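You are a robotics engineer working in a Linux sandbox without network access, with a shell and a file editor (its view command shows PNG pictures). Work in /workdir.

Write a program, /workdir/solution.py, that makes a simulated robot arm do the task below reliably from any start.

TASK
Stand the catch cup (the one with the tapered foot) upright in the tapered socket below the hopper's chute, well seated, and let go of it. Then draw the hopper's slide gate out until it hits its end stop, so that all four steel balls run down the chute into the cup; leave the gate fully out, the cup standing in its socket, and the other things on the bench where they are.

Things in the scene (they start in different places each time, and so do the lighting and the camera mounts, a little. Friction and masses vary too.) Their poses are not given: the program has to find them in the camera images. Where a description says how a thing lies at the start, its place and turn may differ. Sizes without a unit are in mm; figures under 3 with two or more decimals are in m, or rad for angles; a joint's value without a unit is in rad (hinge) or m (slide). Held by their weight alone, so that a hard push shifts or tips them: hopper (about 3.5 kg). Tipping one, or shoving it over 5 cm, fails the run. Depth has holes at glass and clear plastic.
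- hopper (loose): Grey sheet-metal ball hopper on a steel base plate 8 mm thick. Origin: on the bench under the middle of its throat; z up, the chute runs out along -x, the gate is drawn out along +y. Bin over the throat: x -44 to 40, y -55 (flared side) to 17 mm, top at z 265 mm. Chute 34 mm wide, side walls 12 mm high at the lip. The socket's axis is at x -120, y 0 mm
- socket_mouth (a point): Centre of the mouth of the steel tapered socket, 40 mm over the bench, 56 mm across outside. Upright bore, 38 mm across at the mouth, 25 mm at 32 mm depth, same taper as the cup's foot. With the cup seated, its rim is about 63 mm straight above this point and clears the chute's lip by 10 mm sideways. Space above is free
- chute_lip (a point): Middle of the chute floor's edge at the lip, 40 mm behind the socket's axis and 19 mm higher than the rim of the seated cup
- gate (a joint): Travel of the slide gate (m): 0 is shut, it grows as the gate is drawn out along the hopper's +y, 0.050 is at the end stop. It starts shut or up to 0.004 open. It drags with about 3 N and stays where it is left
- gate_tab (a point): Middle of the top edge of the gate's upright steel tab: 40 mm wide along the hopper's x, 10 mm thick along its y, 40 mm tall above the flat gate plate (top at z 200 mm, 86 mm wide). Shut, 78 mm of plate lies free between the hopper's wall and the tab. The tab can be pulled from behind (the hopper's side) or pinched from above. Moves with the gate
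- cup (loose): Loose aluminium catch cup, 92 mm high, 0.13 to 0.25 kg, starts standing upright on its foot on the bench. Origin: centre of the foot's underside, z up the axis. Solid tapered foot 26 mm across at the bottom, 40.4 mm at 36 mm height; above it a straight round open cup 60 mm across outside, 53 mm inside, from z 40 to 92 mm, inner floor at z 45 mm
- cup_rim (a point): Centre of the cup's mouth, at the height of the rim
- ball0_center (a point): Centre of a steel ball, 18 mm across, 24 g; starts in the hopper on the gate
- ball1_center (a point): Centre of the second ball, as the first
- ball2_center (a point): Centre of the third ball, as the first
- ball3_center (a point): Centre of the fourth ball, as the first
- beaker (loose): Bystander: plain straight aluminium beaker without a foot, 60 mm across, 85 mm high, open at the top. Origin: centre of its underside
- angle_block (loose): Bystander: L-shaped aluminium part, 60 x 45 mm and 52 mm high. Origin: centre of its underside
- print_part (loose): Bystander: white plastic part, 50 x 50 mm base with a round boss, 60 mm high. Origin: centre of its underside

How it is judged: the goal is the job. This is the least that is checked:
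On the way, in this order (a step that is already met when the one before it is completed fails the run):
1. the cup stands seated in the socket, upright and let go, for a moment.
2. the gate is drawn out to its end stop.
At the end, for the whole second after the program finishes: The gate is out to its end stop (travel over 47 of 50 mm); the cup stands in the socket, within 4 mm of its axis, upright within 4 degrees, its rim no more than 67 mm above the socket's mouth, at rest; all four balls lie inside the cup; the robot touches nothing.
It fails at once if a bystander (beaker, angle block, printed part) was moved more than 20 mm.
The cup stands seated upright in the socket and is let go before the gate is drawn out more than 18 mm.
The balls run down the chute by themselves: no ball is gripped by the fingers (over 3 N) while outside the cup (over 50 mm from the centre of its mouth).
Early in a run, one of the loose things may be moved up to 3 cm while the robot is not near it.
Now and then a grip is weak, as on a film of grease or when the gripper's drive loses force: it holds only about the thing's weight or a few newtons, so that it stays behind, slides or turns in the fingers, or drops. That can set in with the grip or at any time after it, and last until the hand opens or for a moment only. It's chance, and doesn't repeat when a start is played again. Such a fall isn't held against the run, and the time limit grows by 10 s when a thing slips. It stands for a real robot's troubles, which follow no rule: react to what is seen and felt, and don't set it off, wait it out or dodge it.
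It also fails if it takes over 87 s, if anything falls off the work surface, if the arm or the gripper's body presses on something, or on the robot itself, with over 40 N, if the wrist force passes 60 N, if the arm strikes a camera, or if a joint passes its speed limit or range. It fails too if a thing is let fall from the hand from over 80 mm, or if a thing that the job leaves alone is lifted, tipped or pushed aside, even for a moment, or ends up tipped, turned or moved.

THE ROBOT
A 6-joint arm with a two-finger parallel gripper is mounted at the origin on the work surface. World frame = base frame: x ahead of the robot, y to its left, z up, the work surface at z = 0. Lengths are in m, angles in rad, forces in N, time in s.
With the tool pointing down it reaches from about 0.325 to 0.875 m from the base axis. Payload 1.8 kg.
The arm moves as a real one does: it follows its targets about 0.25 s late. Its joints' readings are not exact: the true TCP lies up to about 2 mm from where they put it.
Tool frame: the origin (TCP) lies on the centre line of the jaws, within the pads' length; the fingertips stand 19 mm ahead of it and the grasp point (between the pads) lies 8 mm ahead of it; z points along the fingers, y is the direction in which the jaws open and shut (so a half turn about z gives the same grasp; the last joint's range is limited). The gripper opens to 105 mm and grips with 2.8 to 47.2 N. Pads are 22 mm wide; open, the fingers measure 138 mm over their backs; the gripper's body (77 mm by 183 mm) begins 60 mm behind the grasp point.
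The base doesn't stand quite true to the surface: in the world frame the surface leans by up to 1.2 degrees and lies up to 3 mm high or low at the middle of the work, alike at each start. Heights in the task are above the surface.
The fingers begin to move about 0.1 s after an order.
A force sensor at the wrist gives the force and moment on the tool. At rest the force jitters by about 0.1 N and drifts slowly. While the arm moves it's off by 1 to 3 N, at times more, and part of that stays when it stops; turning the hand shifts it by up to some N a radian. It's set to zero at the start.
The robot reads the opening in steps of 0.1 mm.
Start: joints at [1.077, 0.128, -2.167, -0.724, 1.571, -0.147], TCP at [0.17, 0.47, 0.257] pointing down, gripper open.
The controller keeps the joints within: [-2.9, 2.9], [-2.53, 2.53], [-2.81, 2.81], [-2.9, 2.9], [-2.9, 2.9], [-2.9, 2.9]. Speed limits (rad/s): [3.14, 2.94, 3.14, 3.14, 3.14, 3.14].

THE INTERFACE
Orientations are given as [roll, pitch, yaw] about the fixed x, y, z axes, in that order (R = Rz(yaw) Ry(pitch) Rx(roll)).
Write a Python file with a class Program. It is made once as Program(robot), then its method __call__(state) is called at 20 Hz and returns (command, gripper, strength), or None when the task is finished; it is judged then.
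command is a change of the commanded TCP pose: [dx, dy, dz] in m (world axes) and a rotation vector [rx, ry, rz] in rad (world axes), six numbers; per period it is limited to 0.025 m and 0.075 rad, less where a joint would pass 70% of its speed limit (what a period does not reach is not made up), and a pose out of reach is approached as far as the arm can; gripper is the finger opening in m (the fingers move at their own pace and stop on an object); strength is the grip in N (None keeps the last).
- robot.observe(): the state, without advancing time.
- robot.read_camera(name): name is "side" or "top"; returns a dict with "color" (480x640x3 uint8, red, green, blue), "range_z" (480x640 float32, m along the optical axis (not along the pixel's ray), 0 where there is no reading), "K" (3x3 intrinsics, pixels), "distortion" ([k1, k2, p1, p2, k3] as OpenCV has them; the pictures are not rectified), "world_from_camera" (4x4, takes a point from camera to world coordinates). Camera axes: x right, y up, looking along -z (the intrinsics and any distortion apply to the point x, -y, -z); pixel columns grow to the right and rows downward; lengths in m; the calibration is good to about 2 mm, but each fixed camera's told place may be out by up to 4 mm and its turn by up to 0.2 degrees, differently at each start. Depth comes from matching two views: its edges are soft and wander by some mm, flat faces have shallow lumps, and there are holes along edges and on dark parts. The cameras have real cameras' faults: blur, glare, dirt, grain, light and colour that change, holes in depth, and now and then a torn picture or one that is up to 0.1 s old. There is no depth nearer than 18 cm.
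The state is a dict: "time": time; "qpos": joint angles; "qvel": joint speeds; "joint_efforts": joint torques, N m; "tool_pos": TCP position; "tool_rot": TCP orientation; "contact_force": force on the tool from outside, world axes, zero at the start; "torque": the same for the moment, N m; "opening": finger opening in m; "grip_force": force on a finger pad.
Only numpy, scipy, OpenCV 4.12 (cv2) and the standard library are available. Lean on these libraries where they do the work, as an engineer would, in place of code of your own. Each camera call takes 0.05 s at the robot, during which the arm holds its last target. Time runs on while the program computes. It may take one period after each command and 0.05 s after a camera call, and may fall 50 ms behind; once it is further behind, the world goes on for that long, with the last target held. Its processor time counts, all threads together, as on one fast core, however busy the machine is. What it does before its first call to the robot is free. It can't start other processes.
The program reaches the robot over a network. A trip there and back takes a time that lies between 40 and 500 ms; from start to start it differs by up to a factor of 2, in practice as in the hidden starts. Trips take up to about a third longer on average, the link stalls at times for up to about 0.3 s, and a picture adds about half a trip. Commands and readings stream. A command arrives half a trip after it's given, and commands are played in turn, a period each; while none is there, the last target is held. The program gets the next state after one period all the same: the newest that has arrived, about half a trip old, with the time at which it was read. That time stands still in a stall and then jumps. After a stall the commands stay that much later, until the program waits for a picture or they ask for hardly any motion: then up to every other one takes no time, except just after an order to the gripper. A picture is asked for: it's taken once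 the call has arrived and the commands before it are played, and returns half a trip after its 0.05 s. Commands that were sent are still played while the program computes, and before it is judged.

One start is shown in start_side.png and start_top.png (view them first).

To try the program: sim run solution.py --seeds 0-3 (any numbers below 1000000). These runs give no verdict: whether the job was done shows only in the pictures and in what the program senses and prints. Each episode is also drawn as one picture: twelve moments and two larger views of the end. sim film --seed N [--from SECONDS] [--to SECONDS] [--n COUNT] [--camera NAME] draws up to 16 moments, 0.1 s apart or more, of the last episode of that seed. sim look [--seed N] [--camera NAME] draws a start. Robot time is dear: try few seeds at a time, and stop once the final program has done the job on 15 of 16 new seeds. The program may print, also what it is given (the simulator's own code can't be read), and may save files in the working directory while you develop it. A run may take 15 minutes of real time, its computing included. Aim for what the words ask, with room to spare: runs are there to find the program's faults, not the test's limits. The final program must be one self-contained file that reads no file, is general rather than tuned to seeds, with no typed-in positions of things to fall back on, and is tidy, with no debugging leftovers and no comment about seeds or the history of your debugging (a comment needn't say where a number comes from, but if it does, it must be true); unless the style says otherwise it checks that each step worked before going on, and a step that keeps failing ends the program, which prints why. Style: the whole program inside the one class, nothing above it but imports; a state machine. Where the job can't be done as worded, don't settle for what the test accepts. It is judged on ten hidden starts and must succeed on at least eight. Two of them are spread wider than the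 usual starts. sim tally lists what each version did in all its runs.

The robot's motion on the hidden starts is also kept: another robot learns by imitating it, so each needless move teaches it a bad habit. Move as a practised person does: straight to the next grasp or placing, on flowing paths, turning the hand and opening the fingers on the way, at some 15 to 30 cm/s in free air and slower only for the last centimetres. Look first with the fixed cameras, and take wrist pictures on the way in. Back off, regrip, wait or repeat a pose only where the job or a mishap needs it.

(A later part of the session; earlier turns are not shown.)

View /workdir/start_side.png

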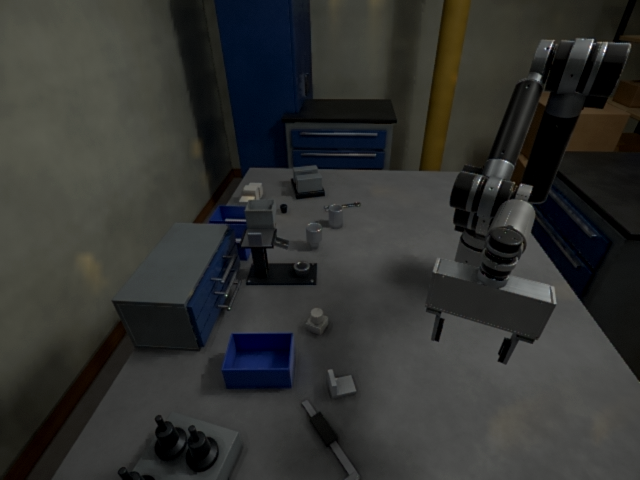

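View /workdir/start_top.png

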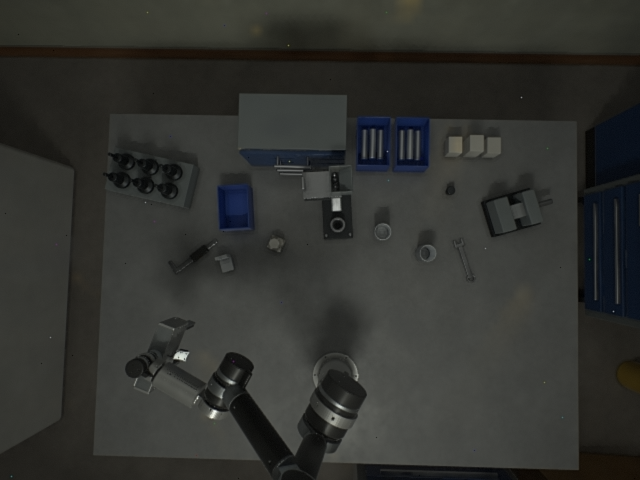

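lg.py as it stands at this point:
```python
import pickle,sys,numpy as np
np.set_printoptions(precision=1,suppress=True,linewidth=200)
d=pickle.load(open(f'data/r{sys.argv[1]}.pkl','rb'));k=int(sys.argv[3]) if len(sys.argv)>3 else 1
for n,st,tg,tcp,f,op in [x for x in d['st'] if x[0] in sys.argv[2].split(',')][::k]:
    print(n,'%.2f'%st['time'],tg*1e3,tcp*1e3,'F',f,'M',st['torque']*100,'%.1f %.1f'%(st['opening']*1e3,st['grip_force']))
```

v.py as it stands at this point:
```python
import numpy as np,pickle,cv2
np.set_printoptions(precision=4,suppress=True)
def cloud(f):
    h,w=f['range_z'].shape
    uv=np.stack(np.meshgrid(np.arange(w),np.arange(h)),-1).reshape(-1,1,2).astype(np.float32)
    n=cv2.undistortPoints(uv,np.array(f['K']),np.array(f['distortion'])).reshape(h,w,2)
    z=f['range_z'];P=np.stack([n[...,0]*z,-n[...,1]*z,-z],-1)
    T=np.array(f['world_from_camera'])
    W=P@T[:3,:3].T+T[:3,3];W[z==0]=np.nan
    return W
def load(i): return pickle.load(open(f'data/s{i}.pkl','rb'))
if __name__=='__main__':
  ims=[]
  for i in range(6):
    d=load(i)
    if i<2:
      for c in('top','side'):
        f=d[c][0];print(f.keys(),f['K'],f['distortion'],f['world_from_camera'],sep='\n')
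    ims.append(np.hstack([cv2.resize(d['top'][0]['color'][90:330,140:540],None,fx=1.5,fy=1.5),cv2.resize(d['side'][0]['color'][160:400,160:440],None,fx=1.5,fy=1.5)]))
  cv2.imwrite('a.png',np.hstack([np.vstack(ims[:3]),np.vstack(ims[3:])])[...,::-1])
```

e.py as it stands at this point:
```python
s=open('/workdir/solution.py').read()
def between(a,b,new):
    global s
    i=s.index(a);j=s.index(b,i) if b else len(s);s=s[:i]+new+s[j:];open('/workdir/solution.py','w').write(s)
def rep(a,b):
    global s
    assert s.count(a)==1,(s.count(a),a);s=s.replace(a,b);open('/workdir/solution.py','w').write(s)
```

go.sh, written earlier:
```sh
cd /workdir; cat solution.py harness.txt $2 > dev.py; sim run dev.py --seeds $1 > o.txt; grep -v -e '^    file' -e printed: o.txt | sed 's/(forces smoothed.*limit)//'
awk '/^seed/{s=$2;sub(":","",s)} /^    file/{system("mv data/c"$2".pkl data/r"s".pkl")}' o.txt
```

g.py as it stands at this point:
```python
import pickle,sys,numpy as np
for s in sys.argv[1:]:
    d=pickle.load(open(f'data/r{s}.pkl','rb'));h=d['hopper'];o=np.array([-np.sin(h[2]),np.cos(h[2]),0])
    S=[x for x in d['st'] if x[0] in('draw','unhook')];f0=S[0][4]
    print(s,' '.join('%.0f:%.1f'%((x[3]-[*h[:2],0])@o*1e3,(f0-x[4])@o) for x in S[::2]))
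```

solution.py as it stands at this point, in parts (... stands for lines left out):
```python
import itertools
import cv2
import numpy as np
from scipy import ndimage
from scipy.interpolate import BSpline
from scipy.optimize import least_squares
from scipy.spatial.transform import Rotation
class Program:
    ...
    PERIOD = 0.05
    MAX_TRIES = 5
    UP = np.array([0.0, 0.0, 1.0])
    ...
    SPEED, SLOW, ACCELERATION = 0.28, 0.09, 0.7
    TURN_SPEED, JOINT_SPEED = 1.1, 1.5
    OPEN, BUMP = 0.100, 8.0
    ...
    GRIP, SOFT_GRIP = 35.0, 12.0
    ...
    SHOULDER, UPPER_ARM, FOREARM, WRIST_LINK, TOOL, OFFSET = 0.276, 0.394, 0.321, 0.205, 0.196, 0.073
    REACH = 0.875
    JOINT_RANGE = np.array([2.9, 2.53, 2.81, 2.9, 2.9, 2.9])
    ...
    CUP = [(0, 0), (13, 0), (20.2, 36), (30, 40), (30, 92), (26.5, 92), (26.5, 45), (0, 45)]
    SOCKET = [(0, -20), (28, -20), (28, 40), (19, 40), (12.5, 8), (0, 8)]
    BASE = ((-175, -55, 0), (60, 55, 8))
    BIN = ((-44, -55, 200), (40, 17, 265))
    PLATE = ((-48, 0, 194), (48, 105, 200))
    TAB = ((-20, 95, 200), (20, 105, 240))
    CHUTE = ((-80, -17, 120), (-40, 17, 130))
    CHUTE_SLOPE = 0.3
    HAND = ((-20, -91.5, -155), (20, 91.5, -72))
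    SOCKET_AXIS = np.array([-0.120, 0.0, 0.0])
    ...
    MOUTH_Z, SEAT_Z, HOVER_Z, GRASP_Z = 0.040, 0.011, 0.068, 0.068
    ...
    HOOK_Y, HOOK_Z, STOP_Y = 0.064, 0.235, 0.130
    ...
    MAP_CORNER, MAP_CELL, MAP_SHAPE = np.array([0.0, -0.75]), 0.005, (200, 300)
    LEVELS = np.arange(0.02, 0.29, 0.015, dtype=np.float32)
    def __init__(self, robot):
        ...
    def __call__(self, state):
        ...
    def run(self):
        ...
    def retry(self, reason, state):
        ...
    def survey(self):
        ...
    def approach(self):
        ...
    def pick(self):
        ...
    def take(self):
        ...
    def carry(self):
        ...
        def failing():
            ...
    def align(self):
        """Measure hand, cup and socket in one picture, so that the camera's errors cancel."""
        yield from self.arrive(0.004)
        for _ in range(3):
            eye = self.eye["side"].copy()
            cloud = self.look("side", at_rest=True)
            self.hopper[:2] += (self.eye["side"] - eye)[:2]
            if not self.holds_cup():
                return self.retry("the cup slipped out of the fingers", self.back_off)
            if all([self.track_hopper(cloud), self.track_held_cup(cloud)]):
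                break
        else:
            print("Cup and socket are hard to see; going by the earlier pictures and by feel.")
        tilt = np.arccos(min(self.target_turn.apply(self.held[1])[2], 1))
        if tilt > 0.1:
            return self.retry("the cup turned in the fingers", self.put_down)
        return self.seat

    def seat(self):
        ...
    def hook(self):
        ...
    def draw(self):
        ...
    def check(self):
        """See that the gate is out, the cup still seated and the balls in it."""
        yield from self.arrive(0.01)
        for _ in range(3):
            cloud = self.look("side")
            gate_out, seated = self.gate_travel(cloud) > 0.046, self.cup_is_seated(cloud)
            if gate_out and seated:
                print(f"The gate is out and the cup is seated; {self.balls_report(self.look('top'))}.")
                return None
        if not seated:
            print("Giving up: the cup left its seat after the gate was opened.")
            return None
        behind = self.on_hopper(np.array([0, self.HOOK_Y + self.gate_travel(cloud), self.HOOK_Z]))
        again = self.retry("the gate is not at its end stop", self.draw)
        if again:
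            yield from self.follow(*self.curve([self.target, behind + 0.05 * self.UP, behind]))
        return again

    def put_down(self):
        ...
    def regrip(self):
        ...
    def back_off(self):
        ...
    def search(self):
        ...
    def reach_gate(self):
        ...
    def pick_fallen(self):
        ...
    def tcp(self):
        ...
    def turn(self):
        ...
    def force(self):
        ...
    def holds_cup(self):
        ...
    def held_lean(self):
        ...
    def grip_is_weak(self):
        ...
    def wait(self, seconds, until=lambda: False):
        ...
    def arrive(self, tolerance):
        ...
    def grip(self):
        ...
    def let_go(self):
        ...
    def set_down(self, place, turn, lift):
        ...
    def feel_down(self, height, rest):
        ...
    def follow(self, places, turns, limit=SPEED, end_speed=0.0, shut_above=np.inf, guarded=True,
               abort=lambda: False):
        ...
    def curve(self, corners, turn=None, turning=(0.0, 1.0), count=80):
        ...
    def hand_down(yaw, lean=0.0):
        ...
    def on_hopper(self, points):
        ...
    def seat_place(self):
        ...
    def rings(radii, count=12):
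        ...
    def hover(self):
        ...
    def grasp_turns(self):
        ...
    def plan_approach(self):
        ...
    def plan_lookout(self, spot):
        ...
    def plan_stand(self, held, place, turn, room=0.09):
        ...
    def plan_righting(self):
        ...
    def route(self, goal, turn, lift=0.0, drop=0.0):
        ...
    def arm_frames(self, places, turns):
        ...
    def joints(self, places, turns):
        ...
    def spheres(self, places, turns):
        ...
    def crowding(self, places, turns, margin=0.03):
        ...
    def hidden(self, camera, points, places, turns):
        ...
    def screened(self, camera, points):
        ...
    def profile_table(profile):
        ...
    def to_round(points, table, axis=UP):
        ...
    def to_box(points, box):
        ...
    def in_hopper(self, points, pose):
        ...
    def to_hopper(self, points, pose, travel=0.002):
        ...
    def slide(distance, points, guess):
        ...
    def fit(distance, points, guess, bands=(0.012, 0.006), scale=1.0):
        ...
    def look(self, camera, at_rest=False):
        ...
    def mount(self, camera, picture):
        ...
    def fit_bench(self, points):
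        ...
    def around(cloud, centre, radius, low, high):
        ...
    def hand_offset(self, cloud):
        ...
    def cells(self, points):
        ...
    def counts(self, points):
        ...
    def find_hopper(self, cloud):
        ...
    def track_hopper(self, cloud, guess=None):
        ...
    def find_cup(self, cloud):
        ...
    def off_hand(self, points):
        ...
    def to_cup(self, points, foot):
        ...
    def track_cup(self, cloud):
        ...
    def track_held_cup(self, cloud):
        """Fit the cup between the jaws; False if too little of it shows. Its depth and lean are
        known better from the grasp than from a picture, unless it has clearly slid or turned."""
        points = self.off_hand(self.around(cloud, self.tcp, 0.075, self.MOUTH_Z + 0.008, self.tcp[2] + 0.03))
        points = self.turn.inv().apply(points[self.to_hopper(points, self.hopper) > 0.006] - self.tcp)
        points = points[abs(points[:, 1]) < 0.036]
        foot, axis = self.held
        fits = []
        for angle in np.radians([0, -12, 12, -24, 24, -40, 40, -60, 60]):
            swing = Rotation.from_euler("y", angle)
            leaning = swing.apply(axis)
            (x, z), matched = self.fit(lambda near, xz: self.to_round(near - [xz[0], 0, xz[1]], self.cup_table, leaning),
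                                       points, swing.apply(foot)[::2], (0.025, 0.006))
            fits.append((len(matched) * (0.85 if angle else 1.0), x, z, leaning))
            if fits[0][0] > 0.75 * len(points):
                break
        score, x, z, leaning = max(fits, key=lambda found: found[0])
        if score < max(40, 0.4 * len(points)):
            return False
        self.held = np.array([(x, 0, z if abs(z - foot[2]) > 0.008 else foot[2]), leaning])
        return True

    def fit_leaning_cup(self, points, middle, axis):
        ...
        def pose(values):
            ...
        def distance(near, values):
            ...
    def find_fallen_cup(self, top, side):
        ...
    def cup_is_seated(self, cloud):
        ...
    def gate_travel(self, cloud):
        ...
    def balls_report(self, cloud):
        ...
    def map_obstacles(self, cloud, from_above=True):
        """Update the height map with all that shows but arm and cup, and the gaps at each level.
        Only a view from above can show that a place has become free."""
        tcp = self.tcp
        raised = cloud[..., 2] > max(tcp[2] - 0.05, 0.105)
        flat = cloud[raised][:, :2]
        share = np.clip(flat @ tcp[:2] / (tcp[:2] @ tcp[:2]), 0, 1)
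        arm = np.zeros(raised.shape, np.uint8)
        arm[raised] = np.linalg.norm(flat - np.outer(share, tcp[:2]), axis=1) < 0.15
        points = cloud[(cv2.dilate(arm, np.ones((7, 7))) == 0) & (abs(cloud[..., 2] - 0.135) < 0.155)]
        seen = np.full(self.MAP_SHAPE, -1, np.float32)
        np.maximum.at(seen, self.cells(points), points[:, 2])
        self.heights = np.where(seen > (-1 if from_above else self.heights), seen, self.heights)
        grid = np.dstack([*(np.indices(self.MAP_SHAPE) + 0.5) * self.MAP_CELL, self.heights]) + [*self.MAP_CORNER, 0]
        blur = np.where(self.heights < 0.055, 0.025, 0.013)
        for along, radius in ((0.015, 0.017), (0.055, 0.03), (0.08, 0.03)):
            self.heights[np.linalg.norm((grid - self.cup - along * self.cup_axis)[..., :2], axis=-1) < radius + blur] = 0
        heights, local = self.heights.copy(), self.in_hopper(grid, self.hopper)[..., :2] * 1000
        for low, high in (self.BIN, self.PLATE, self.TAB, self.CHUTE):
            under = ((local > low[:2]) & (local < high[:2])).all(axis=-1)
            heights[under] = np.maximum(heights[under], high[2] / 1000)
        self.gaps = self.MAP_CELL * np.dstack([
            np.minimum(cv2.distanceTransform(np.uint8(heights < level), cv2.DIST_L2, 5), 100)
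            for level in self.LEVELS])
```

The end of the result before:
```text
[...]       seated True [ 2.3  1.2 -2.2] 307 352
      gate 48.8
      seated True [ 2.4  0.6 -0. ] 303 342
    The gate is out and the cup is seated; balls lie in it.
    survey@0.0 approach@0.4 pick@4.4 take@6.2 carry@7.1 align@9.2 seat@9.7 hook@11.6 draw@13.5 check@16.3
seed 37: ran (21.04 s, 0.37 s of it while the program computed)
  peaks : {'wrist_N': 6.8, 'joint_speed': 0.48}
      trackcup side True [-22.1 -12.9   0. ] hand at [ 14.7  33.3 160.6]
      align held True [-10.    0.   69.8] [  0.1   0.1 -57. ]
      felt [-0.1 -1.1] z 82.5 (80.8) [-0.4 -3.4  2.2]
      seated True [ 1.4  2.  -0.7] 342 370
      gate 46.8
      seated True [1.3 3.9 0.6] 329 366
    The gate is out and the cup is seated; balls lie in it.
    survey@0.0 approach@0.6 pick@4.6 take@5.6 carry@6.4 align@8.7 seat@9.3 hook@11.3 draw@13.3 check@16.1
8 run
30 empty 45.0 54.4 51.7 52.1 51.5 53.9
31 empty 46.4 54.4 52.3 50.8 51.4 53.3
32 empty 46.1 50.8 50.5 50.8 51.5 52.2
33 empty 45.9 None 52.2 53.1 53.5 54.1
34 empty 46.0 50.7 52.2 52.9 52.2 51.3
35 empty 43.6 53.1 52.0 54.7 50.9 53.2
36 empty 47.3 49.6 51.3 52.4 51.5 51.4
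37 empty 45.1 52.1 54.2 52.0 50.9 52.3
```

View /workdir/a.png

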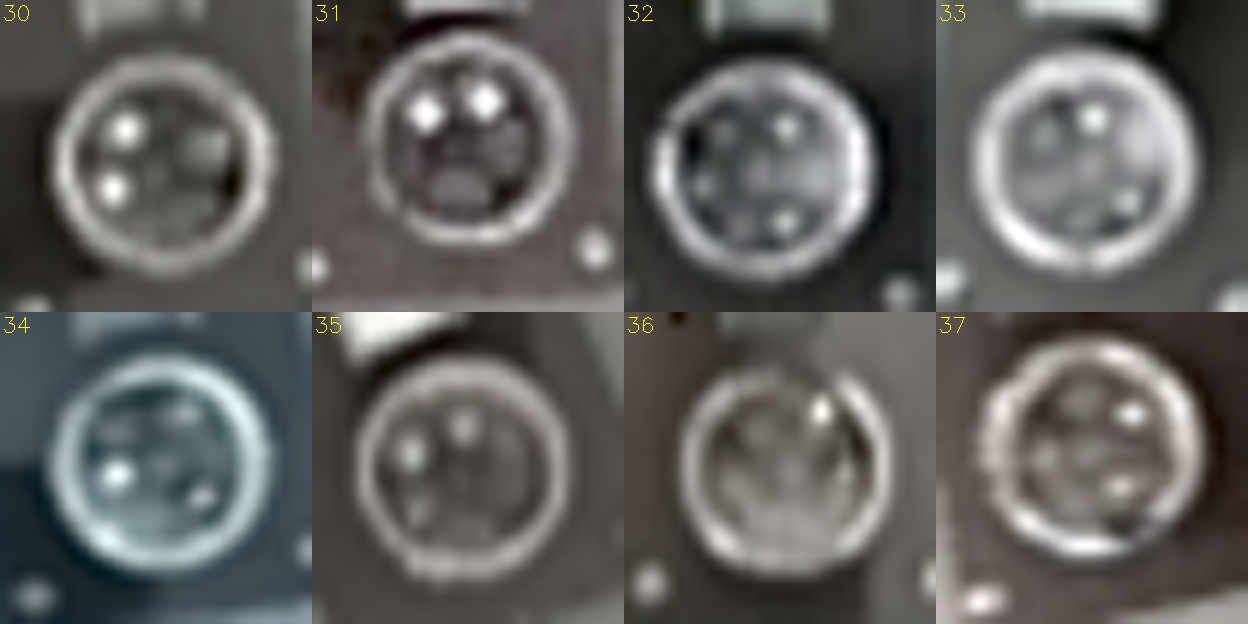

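```bash
cd /workdir; awk '/^seed 34: /,/^seed 35: /' o.txt | grep -e hand -e hopper -e held; python3 lg.py 34 align,seat 2 | head -14; python3 lg.py 34 take,carry 4; python3 g.py 37; cat > st.py <<'E'
from v import *
import sys
ims=[]
for s in sys.argv[1:]:
    d=pickle.load(open(f'data/r{s}.pkl','rb'));F=[x[3]['color'] for x in d['pics'] if x[1]=='inspect'] or [d['pics'][-1][3]['color']]
    a=np.mean(F,0)[150:340,230:430];a=np.uint8(np.clip(a*130/a.mean(),0,255));a=cv2.resize(a,None,fx=2.5,fy=2.5,interpolation=cv2.INTER_CUBIC)[...,::-1].copy();cv2.putText(a,s,(2,20),0,.7,(0,255,255));ims.append(a)
cv2.imwrite('a.png',np.vstack([np.hstack(ims[k:k+4]) for k in range(0,len(ims),4)]))
E
python3 st.py {30..37}; sim tally
```

View /workdir/a.png

```text
      survey hand [-4.1 -5.5 -4.3]
      survey hopper True [430.8  -5.5   9.4]
      survey hand [-2.3  2.1 -0.7]
      survey hopper True [425.1 -12.7  10.2]
      trackcup top True [-17.8  10.3   0. ] hand at [-40.6 -15.8 159.1]
      approach hopper True [430.2  -6.    8. ]
      take hopper True [428.   -7.5   9.7]
      align hand [ 1.4 -0.7  1.8]
      align hopper True [431.6  -7.9  10.5]
      align held True [-9.2  0.  70.6] [  0.4   0.2 -57. ]
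      take hopper True [429.5  -8.6  10.8]
      align hand [1.  1.2 0.4]
      align hopper True [425.9  -9.3  10.3]
      align held True [-7.4  0.  68.7] [  0.5   0.2 -57. ]
align 7.37 [422.1  -9.6 138.7] [431.4 -43.9 154.1] F [ 0.2  1.1 -1.8] M [ 3.   0.3 -0.4] 59.5 34.5
align 7.47 [422.1  -9.6 138.7] [427.1 -28.1 147.6] F [-0.4  1.4 -2.1] M [ 3.7  0.8 -0.5] 59.5 34.5
align 7.57 [422.1  -9.6 138.7] [424.2 -17.6 143.2] F [ 0.   1.1 -1.5] M [ 4.   1.2 -0.7] 59.5 34.5
seat 7.67 [423.8  -9.3 138.3] [422.6 -10.1 140.2] F [-0.   0.4 -1.6] M [ 6.  -0.3 -0.3] 59.5 34.5
seat 7.92 [430.6  -8.1 136.4] [422.5  -9.7 140.1] F [ 0.2  0.6 -1.7] M [-1.2 -0.3  0.3] 59.5 34.5
seat 8.03 [437.   -7.  133.7] [422.5  -9.4 139.9] F [ 0.3  0.6 -1.5] M [-1.8 -0.4 -0.7] 59.5 34.5
seat 8.12 [440.2  -6.4 128. ] [422.   -8.6 138.4] F [ 0.4 -0.1 -0.8] M [-2.8 -1.5 -0.2] 59.5 34.5
seat 8.22 [440.2  -6.4 120.7] [425.2  -7.5 136.7] F [-0.9 -0.4 -1.6] M [-1.2  2.1 -0.8] 59.5 34.4
seat 8.32 [440.2  -6.4 116.7] [432.1  -6.8 134.8] F [ 0.7  0.7 -1.2] M [-2.1 -5.2 -0. ] 59.5 34.5
seat 8.43 [440.2  -6.4 112.7] [436.1  -6.1 130.5] F [-0.3  1.  -0.9] M [-1.3 -2.8  0.3] 59.5 34.5
seat 8.53 [440.2  -6.4 108.7] [438.3  -5.9 124.7] F [ 0.3  0.8 -0.6] M [-1.7 -2.9 -0.5] 59.9 11.8
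seat 8.62 [440.2  -6.4 104.7] [438.8  -5.8 119. ] F [-0.2  0.3 -2. ] M [-0.9 -0.1  0.2] 59.9 11.8
seat 8.72 [440.2  -6.4 100.7] [439.8  -5.9 115.4] F [-0.1  1.1 -1.9] M [-0.3 -0.2  0.4] 59.9 11.8
seat 8.82 [440.2  -6.4  96.7] [440.9  -6.  112.3] F [ 0.3  0.9 -1.2] M [-1.5  0.5 -0.9] 59.9 11.8
take 5.15 [ 473.9 -230.    68. ] [ 473.9 -235.1   98. ] F [0.4 1.  0.6] M [-0.9 -0.2 -0.9] 100.0 0.0
take 5.35 [ 473.9 -230.    68. ] [ 474.3 -233.7   79.2] F [ 0.2  0.3 -0.1] M [-1.8 -0.1 -1.3] 100.0 0.0
take 5.72 [ 473.9 -230.    68. ] [ 475.7 -230.7   70.9] F [0.3 0.5 0.2] M [-1.3 -0.2  0.1] 80.9 0.0
carry 5.92 [ 473.9 -230.    73.2] [ 475.7 -230.5   70.6] F [ 0.7 -0.3  4.8] M [-21.3 -10.8  -0.2] 59.5 34.5
carry 6.12 [ 473.9 -230.   104.7] [ 475.6 -230.5   70.6] F [ 1.3 -0.5  6.6] M [-25.2 -17.9  -0.1] 59.5 34.5
carry 6.32 [ 469.4 -210.8  152.9] [ 472.2 -228.    75.5] F [-0.6 -0.3 -2.8] M [ 0.6  1.3 -0.2] 59.5 34.5
carry 6.52 [ 458.4 -164.2  179.1] [ 472.6 -225.8  112.1] F [ 1.3 -0.3 -3.3] M [-12.3  -7.1   0.2] 59.5 34.5
carry 6.72 [ 445.7 -110.2  173.5] [ 468.4 -200.6  156.1] F [-0.8  0.5  0.4] M [-6.7 -2.  -0. ] 59.5 34.5
carry 6.92 [433.6 -58.6 157.9] [ 457.8 -153.9  175.4] F [-0.8  0.5 -1.1] M [-4.4 -4.3 -1.2] 59.5 34.5
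carry 7.12 [425.2 -22.9 144.2] [ 444.2 -100.9  167.9] F [ 0.4 -0.1 -2.6] M [-1.6 -2.1 -0.7] 59.5 34.5
carry 7.32 [422.1  -9.6 138.7] [433.8 -53.6 157.7] F [ 0.6  1.5 -2.7] M [ 3.   0.3 -0.1] 59.5 34.5
take 12.47 [ 432.8 -167.7   68. ] [ 440.6 -166.6   66.7] F [0.9 0.1 0.6] M [-2.5 -2.4 -0.7] 85.0 0.0
take 12.83 [ 432.8 -167.7   68. ] [ 433.7 -167.3   68.6] F [ 0.1  0.6 -0.1] M [-2.2  0.6 -0.4] 67.3 0.0
carry 13.03 [ 432.8 -167.7   85.5] [ 433.2 -167.1   68.7] F [ 0.5  0.5 -0.3] M [-4.1 -4.1 -0.4] 59.2 35.0
carry 13.23 [ 432.2 -158.8  126.7] [ 433.6 -167.5   73.5] F [ 0.3  0.5 -2.4] M [-2.6 -1.1 -0.1] 59.2 35.0
carry 13.43 [ 428.6 -103.8  135.7] [ 432.9 -167.    96.3] F [-0.6  0.3 -2.2] M [-1.8  1.8 -0.2] 59.2 35.0
carry 13.63 [425.1 -51.  137.1] [ 432.8 -148.8  129.5] F [ 0.5 -0.  -1.2] M [-8.6  0.9 -1.1] 59.2 35.0
carry 13.83 [422.9 -18.  136.8] [430.  -99.3 138.7] F [ 0.8 -0.4 -1. ] M [-1.   0.1 -0.2] 59.2 35.0
37 61:0.0 62:0.9 63:0.3 64:0.3 64:0.1 64:0.2 65:0.2 68:0.7 73:0.5 79:0.9 84:4.7 90:4.4 96:3.5 102:3.9 108:4.0 114:3.9 119:4.0 122:3.7 125:3.3 126:3.5 127:3.7 128:3.4 129:7.2 129:7.1 130:6.8 131:6.4 131:6.4 131:1.6
version 1, cap.py: 6 runs, on seeds 0-5; peak wrist force 0 N, highest fall 0 mm, largest shift of a thing to be left alone 0 mm
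version 2, cap.py: 10 runs, on seeds 6-15; peak wrist force 0 N, highest fall 0 mm, largest shift of a thing to be left alone 0 mm
version 3, dev.py: 3 runs, on seeds 0-2; peak wrist force 15 N, highest fall 72 mm, largest shift of a thing to be left alone 0 mm
version 4, dev.py: 6 runs, on seeds 0-5; peak wrist force 28 N, highest fall 61 mm, largest shift of a thing to be left alone 0 mm
version 5, dev.py: 8 runs, on seeds 2,5,16-21; peak wrist force 10 N, highest fall 61 mm, largest shift of a thing to be left alone 0 mm
version 6, dev.py: 4 runs, on seeds 22-25; peak wrist force 75 N, highest fall 16 mm, largest shift of a thing to be left alone 0 mm
version 7, dev.py: 4 runs, on seeds 22-25; peak wrist force 24 N, highest fall 85 mm, largest shift of a thing to be left alone 0 mm
version 8, dev.py: 2 runs, on seeds 26-27; peak wrist force 25 N, highest fall 47 mm, largest shift of a thing to be left alone 0 mm
version 9, dev.py: 8 runs, on seeds 30-37; peak wrist force 22 N, highest fall 58 mm, largest shift of a thing to be left alone 0 mm
The program as it stands hasn't run.
```

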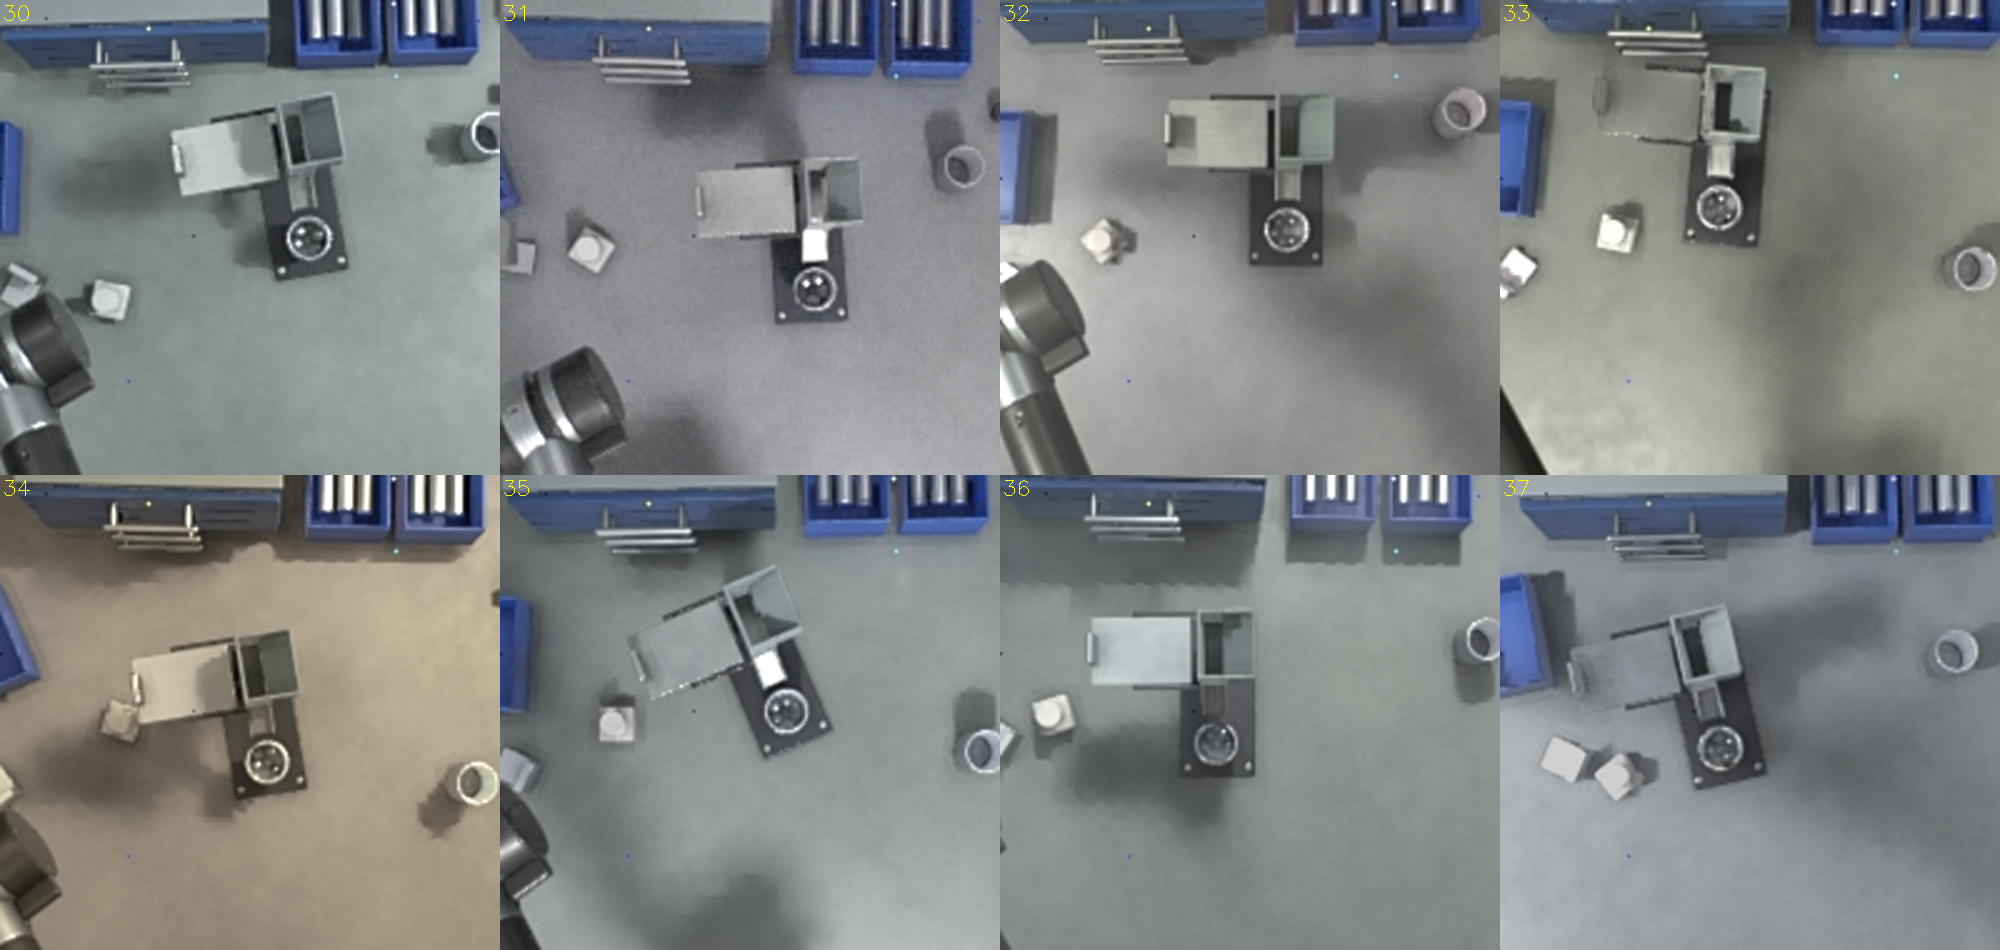

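```bash
cd /workdir; python3 - <<'E'
from e import *
between('''        for _ in range(3):
            eye =''','''            print("Cup and socket are hard''','''        sightings = []
        for attempt in range(4):
            eye = self.eye["side"].copy()
            cloud = self.look("side", at_rest=attempt == 0)
            self.hopper[:2] += (self.eye["side"] - eye)[:2]
            if not self.holds_cup():
                return self.retry("the cup slipped out of the fingers", self.back_off)
            if all([self.track_hopper(cloud), self.track_held_cup(cloud)]):
                sightings.append((self.hopper, self.held))
            if len(sightings) == 2:
                break
        if sightings:
            self.hopper, self.held = (np.mean(values, axis=0) for values in zip(*sightings))
        else:
''')
rep("Measure hand, cup and socket in one picture, so that the camera's errors cancel.","Measure hand, cup and socket in the same pictures, so that the camera's errors cancel.")
rep('''            (x, z), matched = self.fit(lambda near, xz: self.to_round(near - [xz[0], 0, xz[1]], self.cup_table, leaning),
                                       points,''','''            (x, z), matched = self.fit(
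                lambda near, xz: self.to_round(near - [xz[0], 0, xz[1]], self.cup_table, leaning),
                points,''')
rep('''            self.heights[np.linalg.norm((grid - self.cup - along * self.cup_axis)[..., :2], axis=-1) < radius + blur] = 0''','''            distance = np.linalg.norm((grid - self.cup - along * self.cup_axis)[..., :2], axis=-1)
            self.heights[distance < radius + blur] = 0''')
E
cat > nog.txt <<'E'

_Q=Program
class Program(_Q):
    def draw(s):
        yield
E
bash go.sh 34,1 nog.txt | grep -e seed -e align -e felt -e peaks; sim tally | tail -2
```

```text
seed 34: ran (12.92 s, 0.33 s of it while the program computed)
  peaks : {'wrist_N': 10.21, 'joint_speed': 0.39}
      align hand [ 0.9 -0.  -0.2]
      align hopper True [431.   -9.6  11.2]
      align held True [-9.6  0.  70.4] [  0.3   0.2 -57. ]
      align hopper True [428.5 -10.   10.7]
      align held True [-9.7  0.  70.4] [  0.3   0.2 -57. ]
      felt [-1.3  1.2] z 83.8 (81.5) [-3.5  3.5  5.2]
    survey@0.0 approach@0.5 pick@3.9 take@5.2 carry@5.9 align@7.2 seat@7.9 hook@9.7 draw@11.5
seed 1: ran (14.06 s, 0.43 s of it while the program computed)
  peaks : {'wrist_N': 8.0, 'joint_speed': 0.37}
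      align hand [ 1.6  3.7 -1.5]
      align hopper True [482.5 -35.3  22.5]
      align held True [-8.7  0.  70.1] [  0.2   0.1 -57. ]
      align hopper True [481.3 -34.8  22.2]
      align held True [-7.5  0.  70.1] [  0.2   0.1 -57. ]
      felt [-1.6  0.5] z 84.7 (81.1) [-6.2  2.4  5.5]
    survey@0.0 approach@0.5 pick@4.3 take@5.8 carry@6.5 align@8.2 seat@8.9 hook@10.7 draw@12.6
seed 1 drawn, picture: /workdir/pics/film_53_1.png
seed 34 drawn, picture: /workdir/pics/film_53_34.png
version 10, dev.py: 2 runs, on seeds 1,34; peak wrist force 10 N, highest fall 0 mm, largest shift of a thing to be left alone 0 mm
The program as it stands hasn't run.
```

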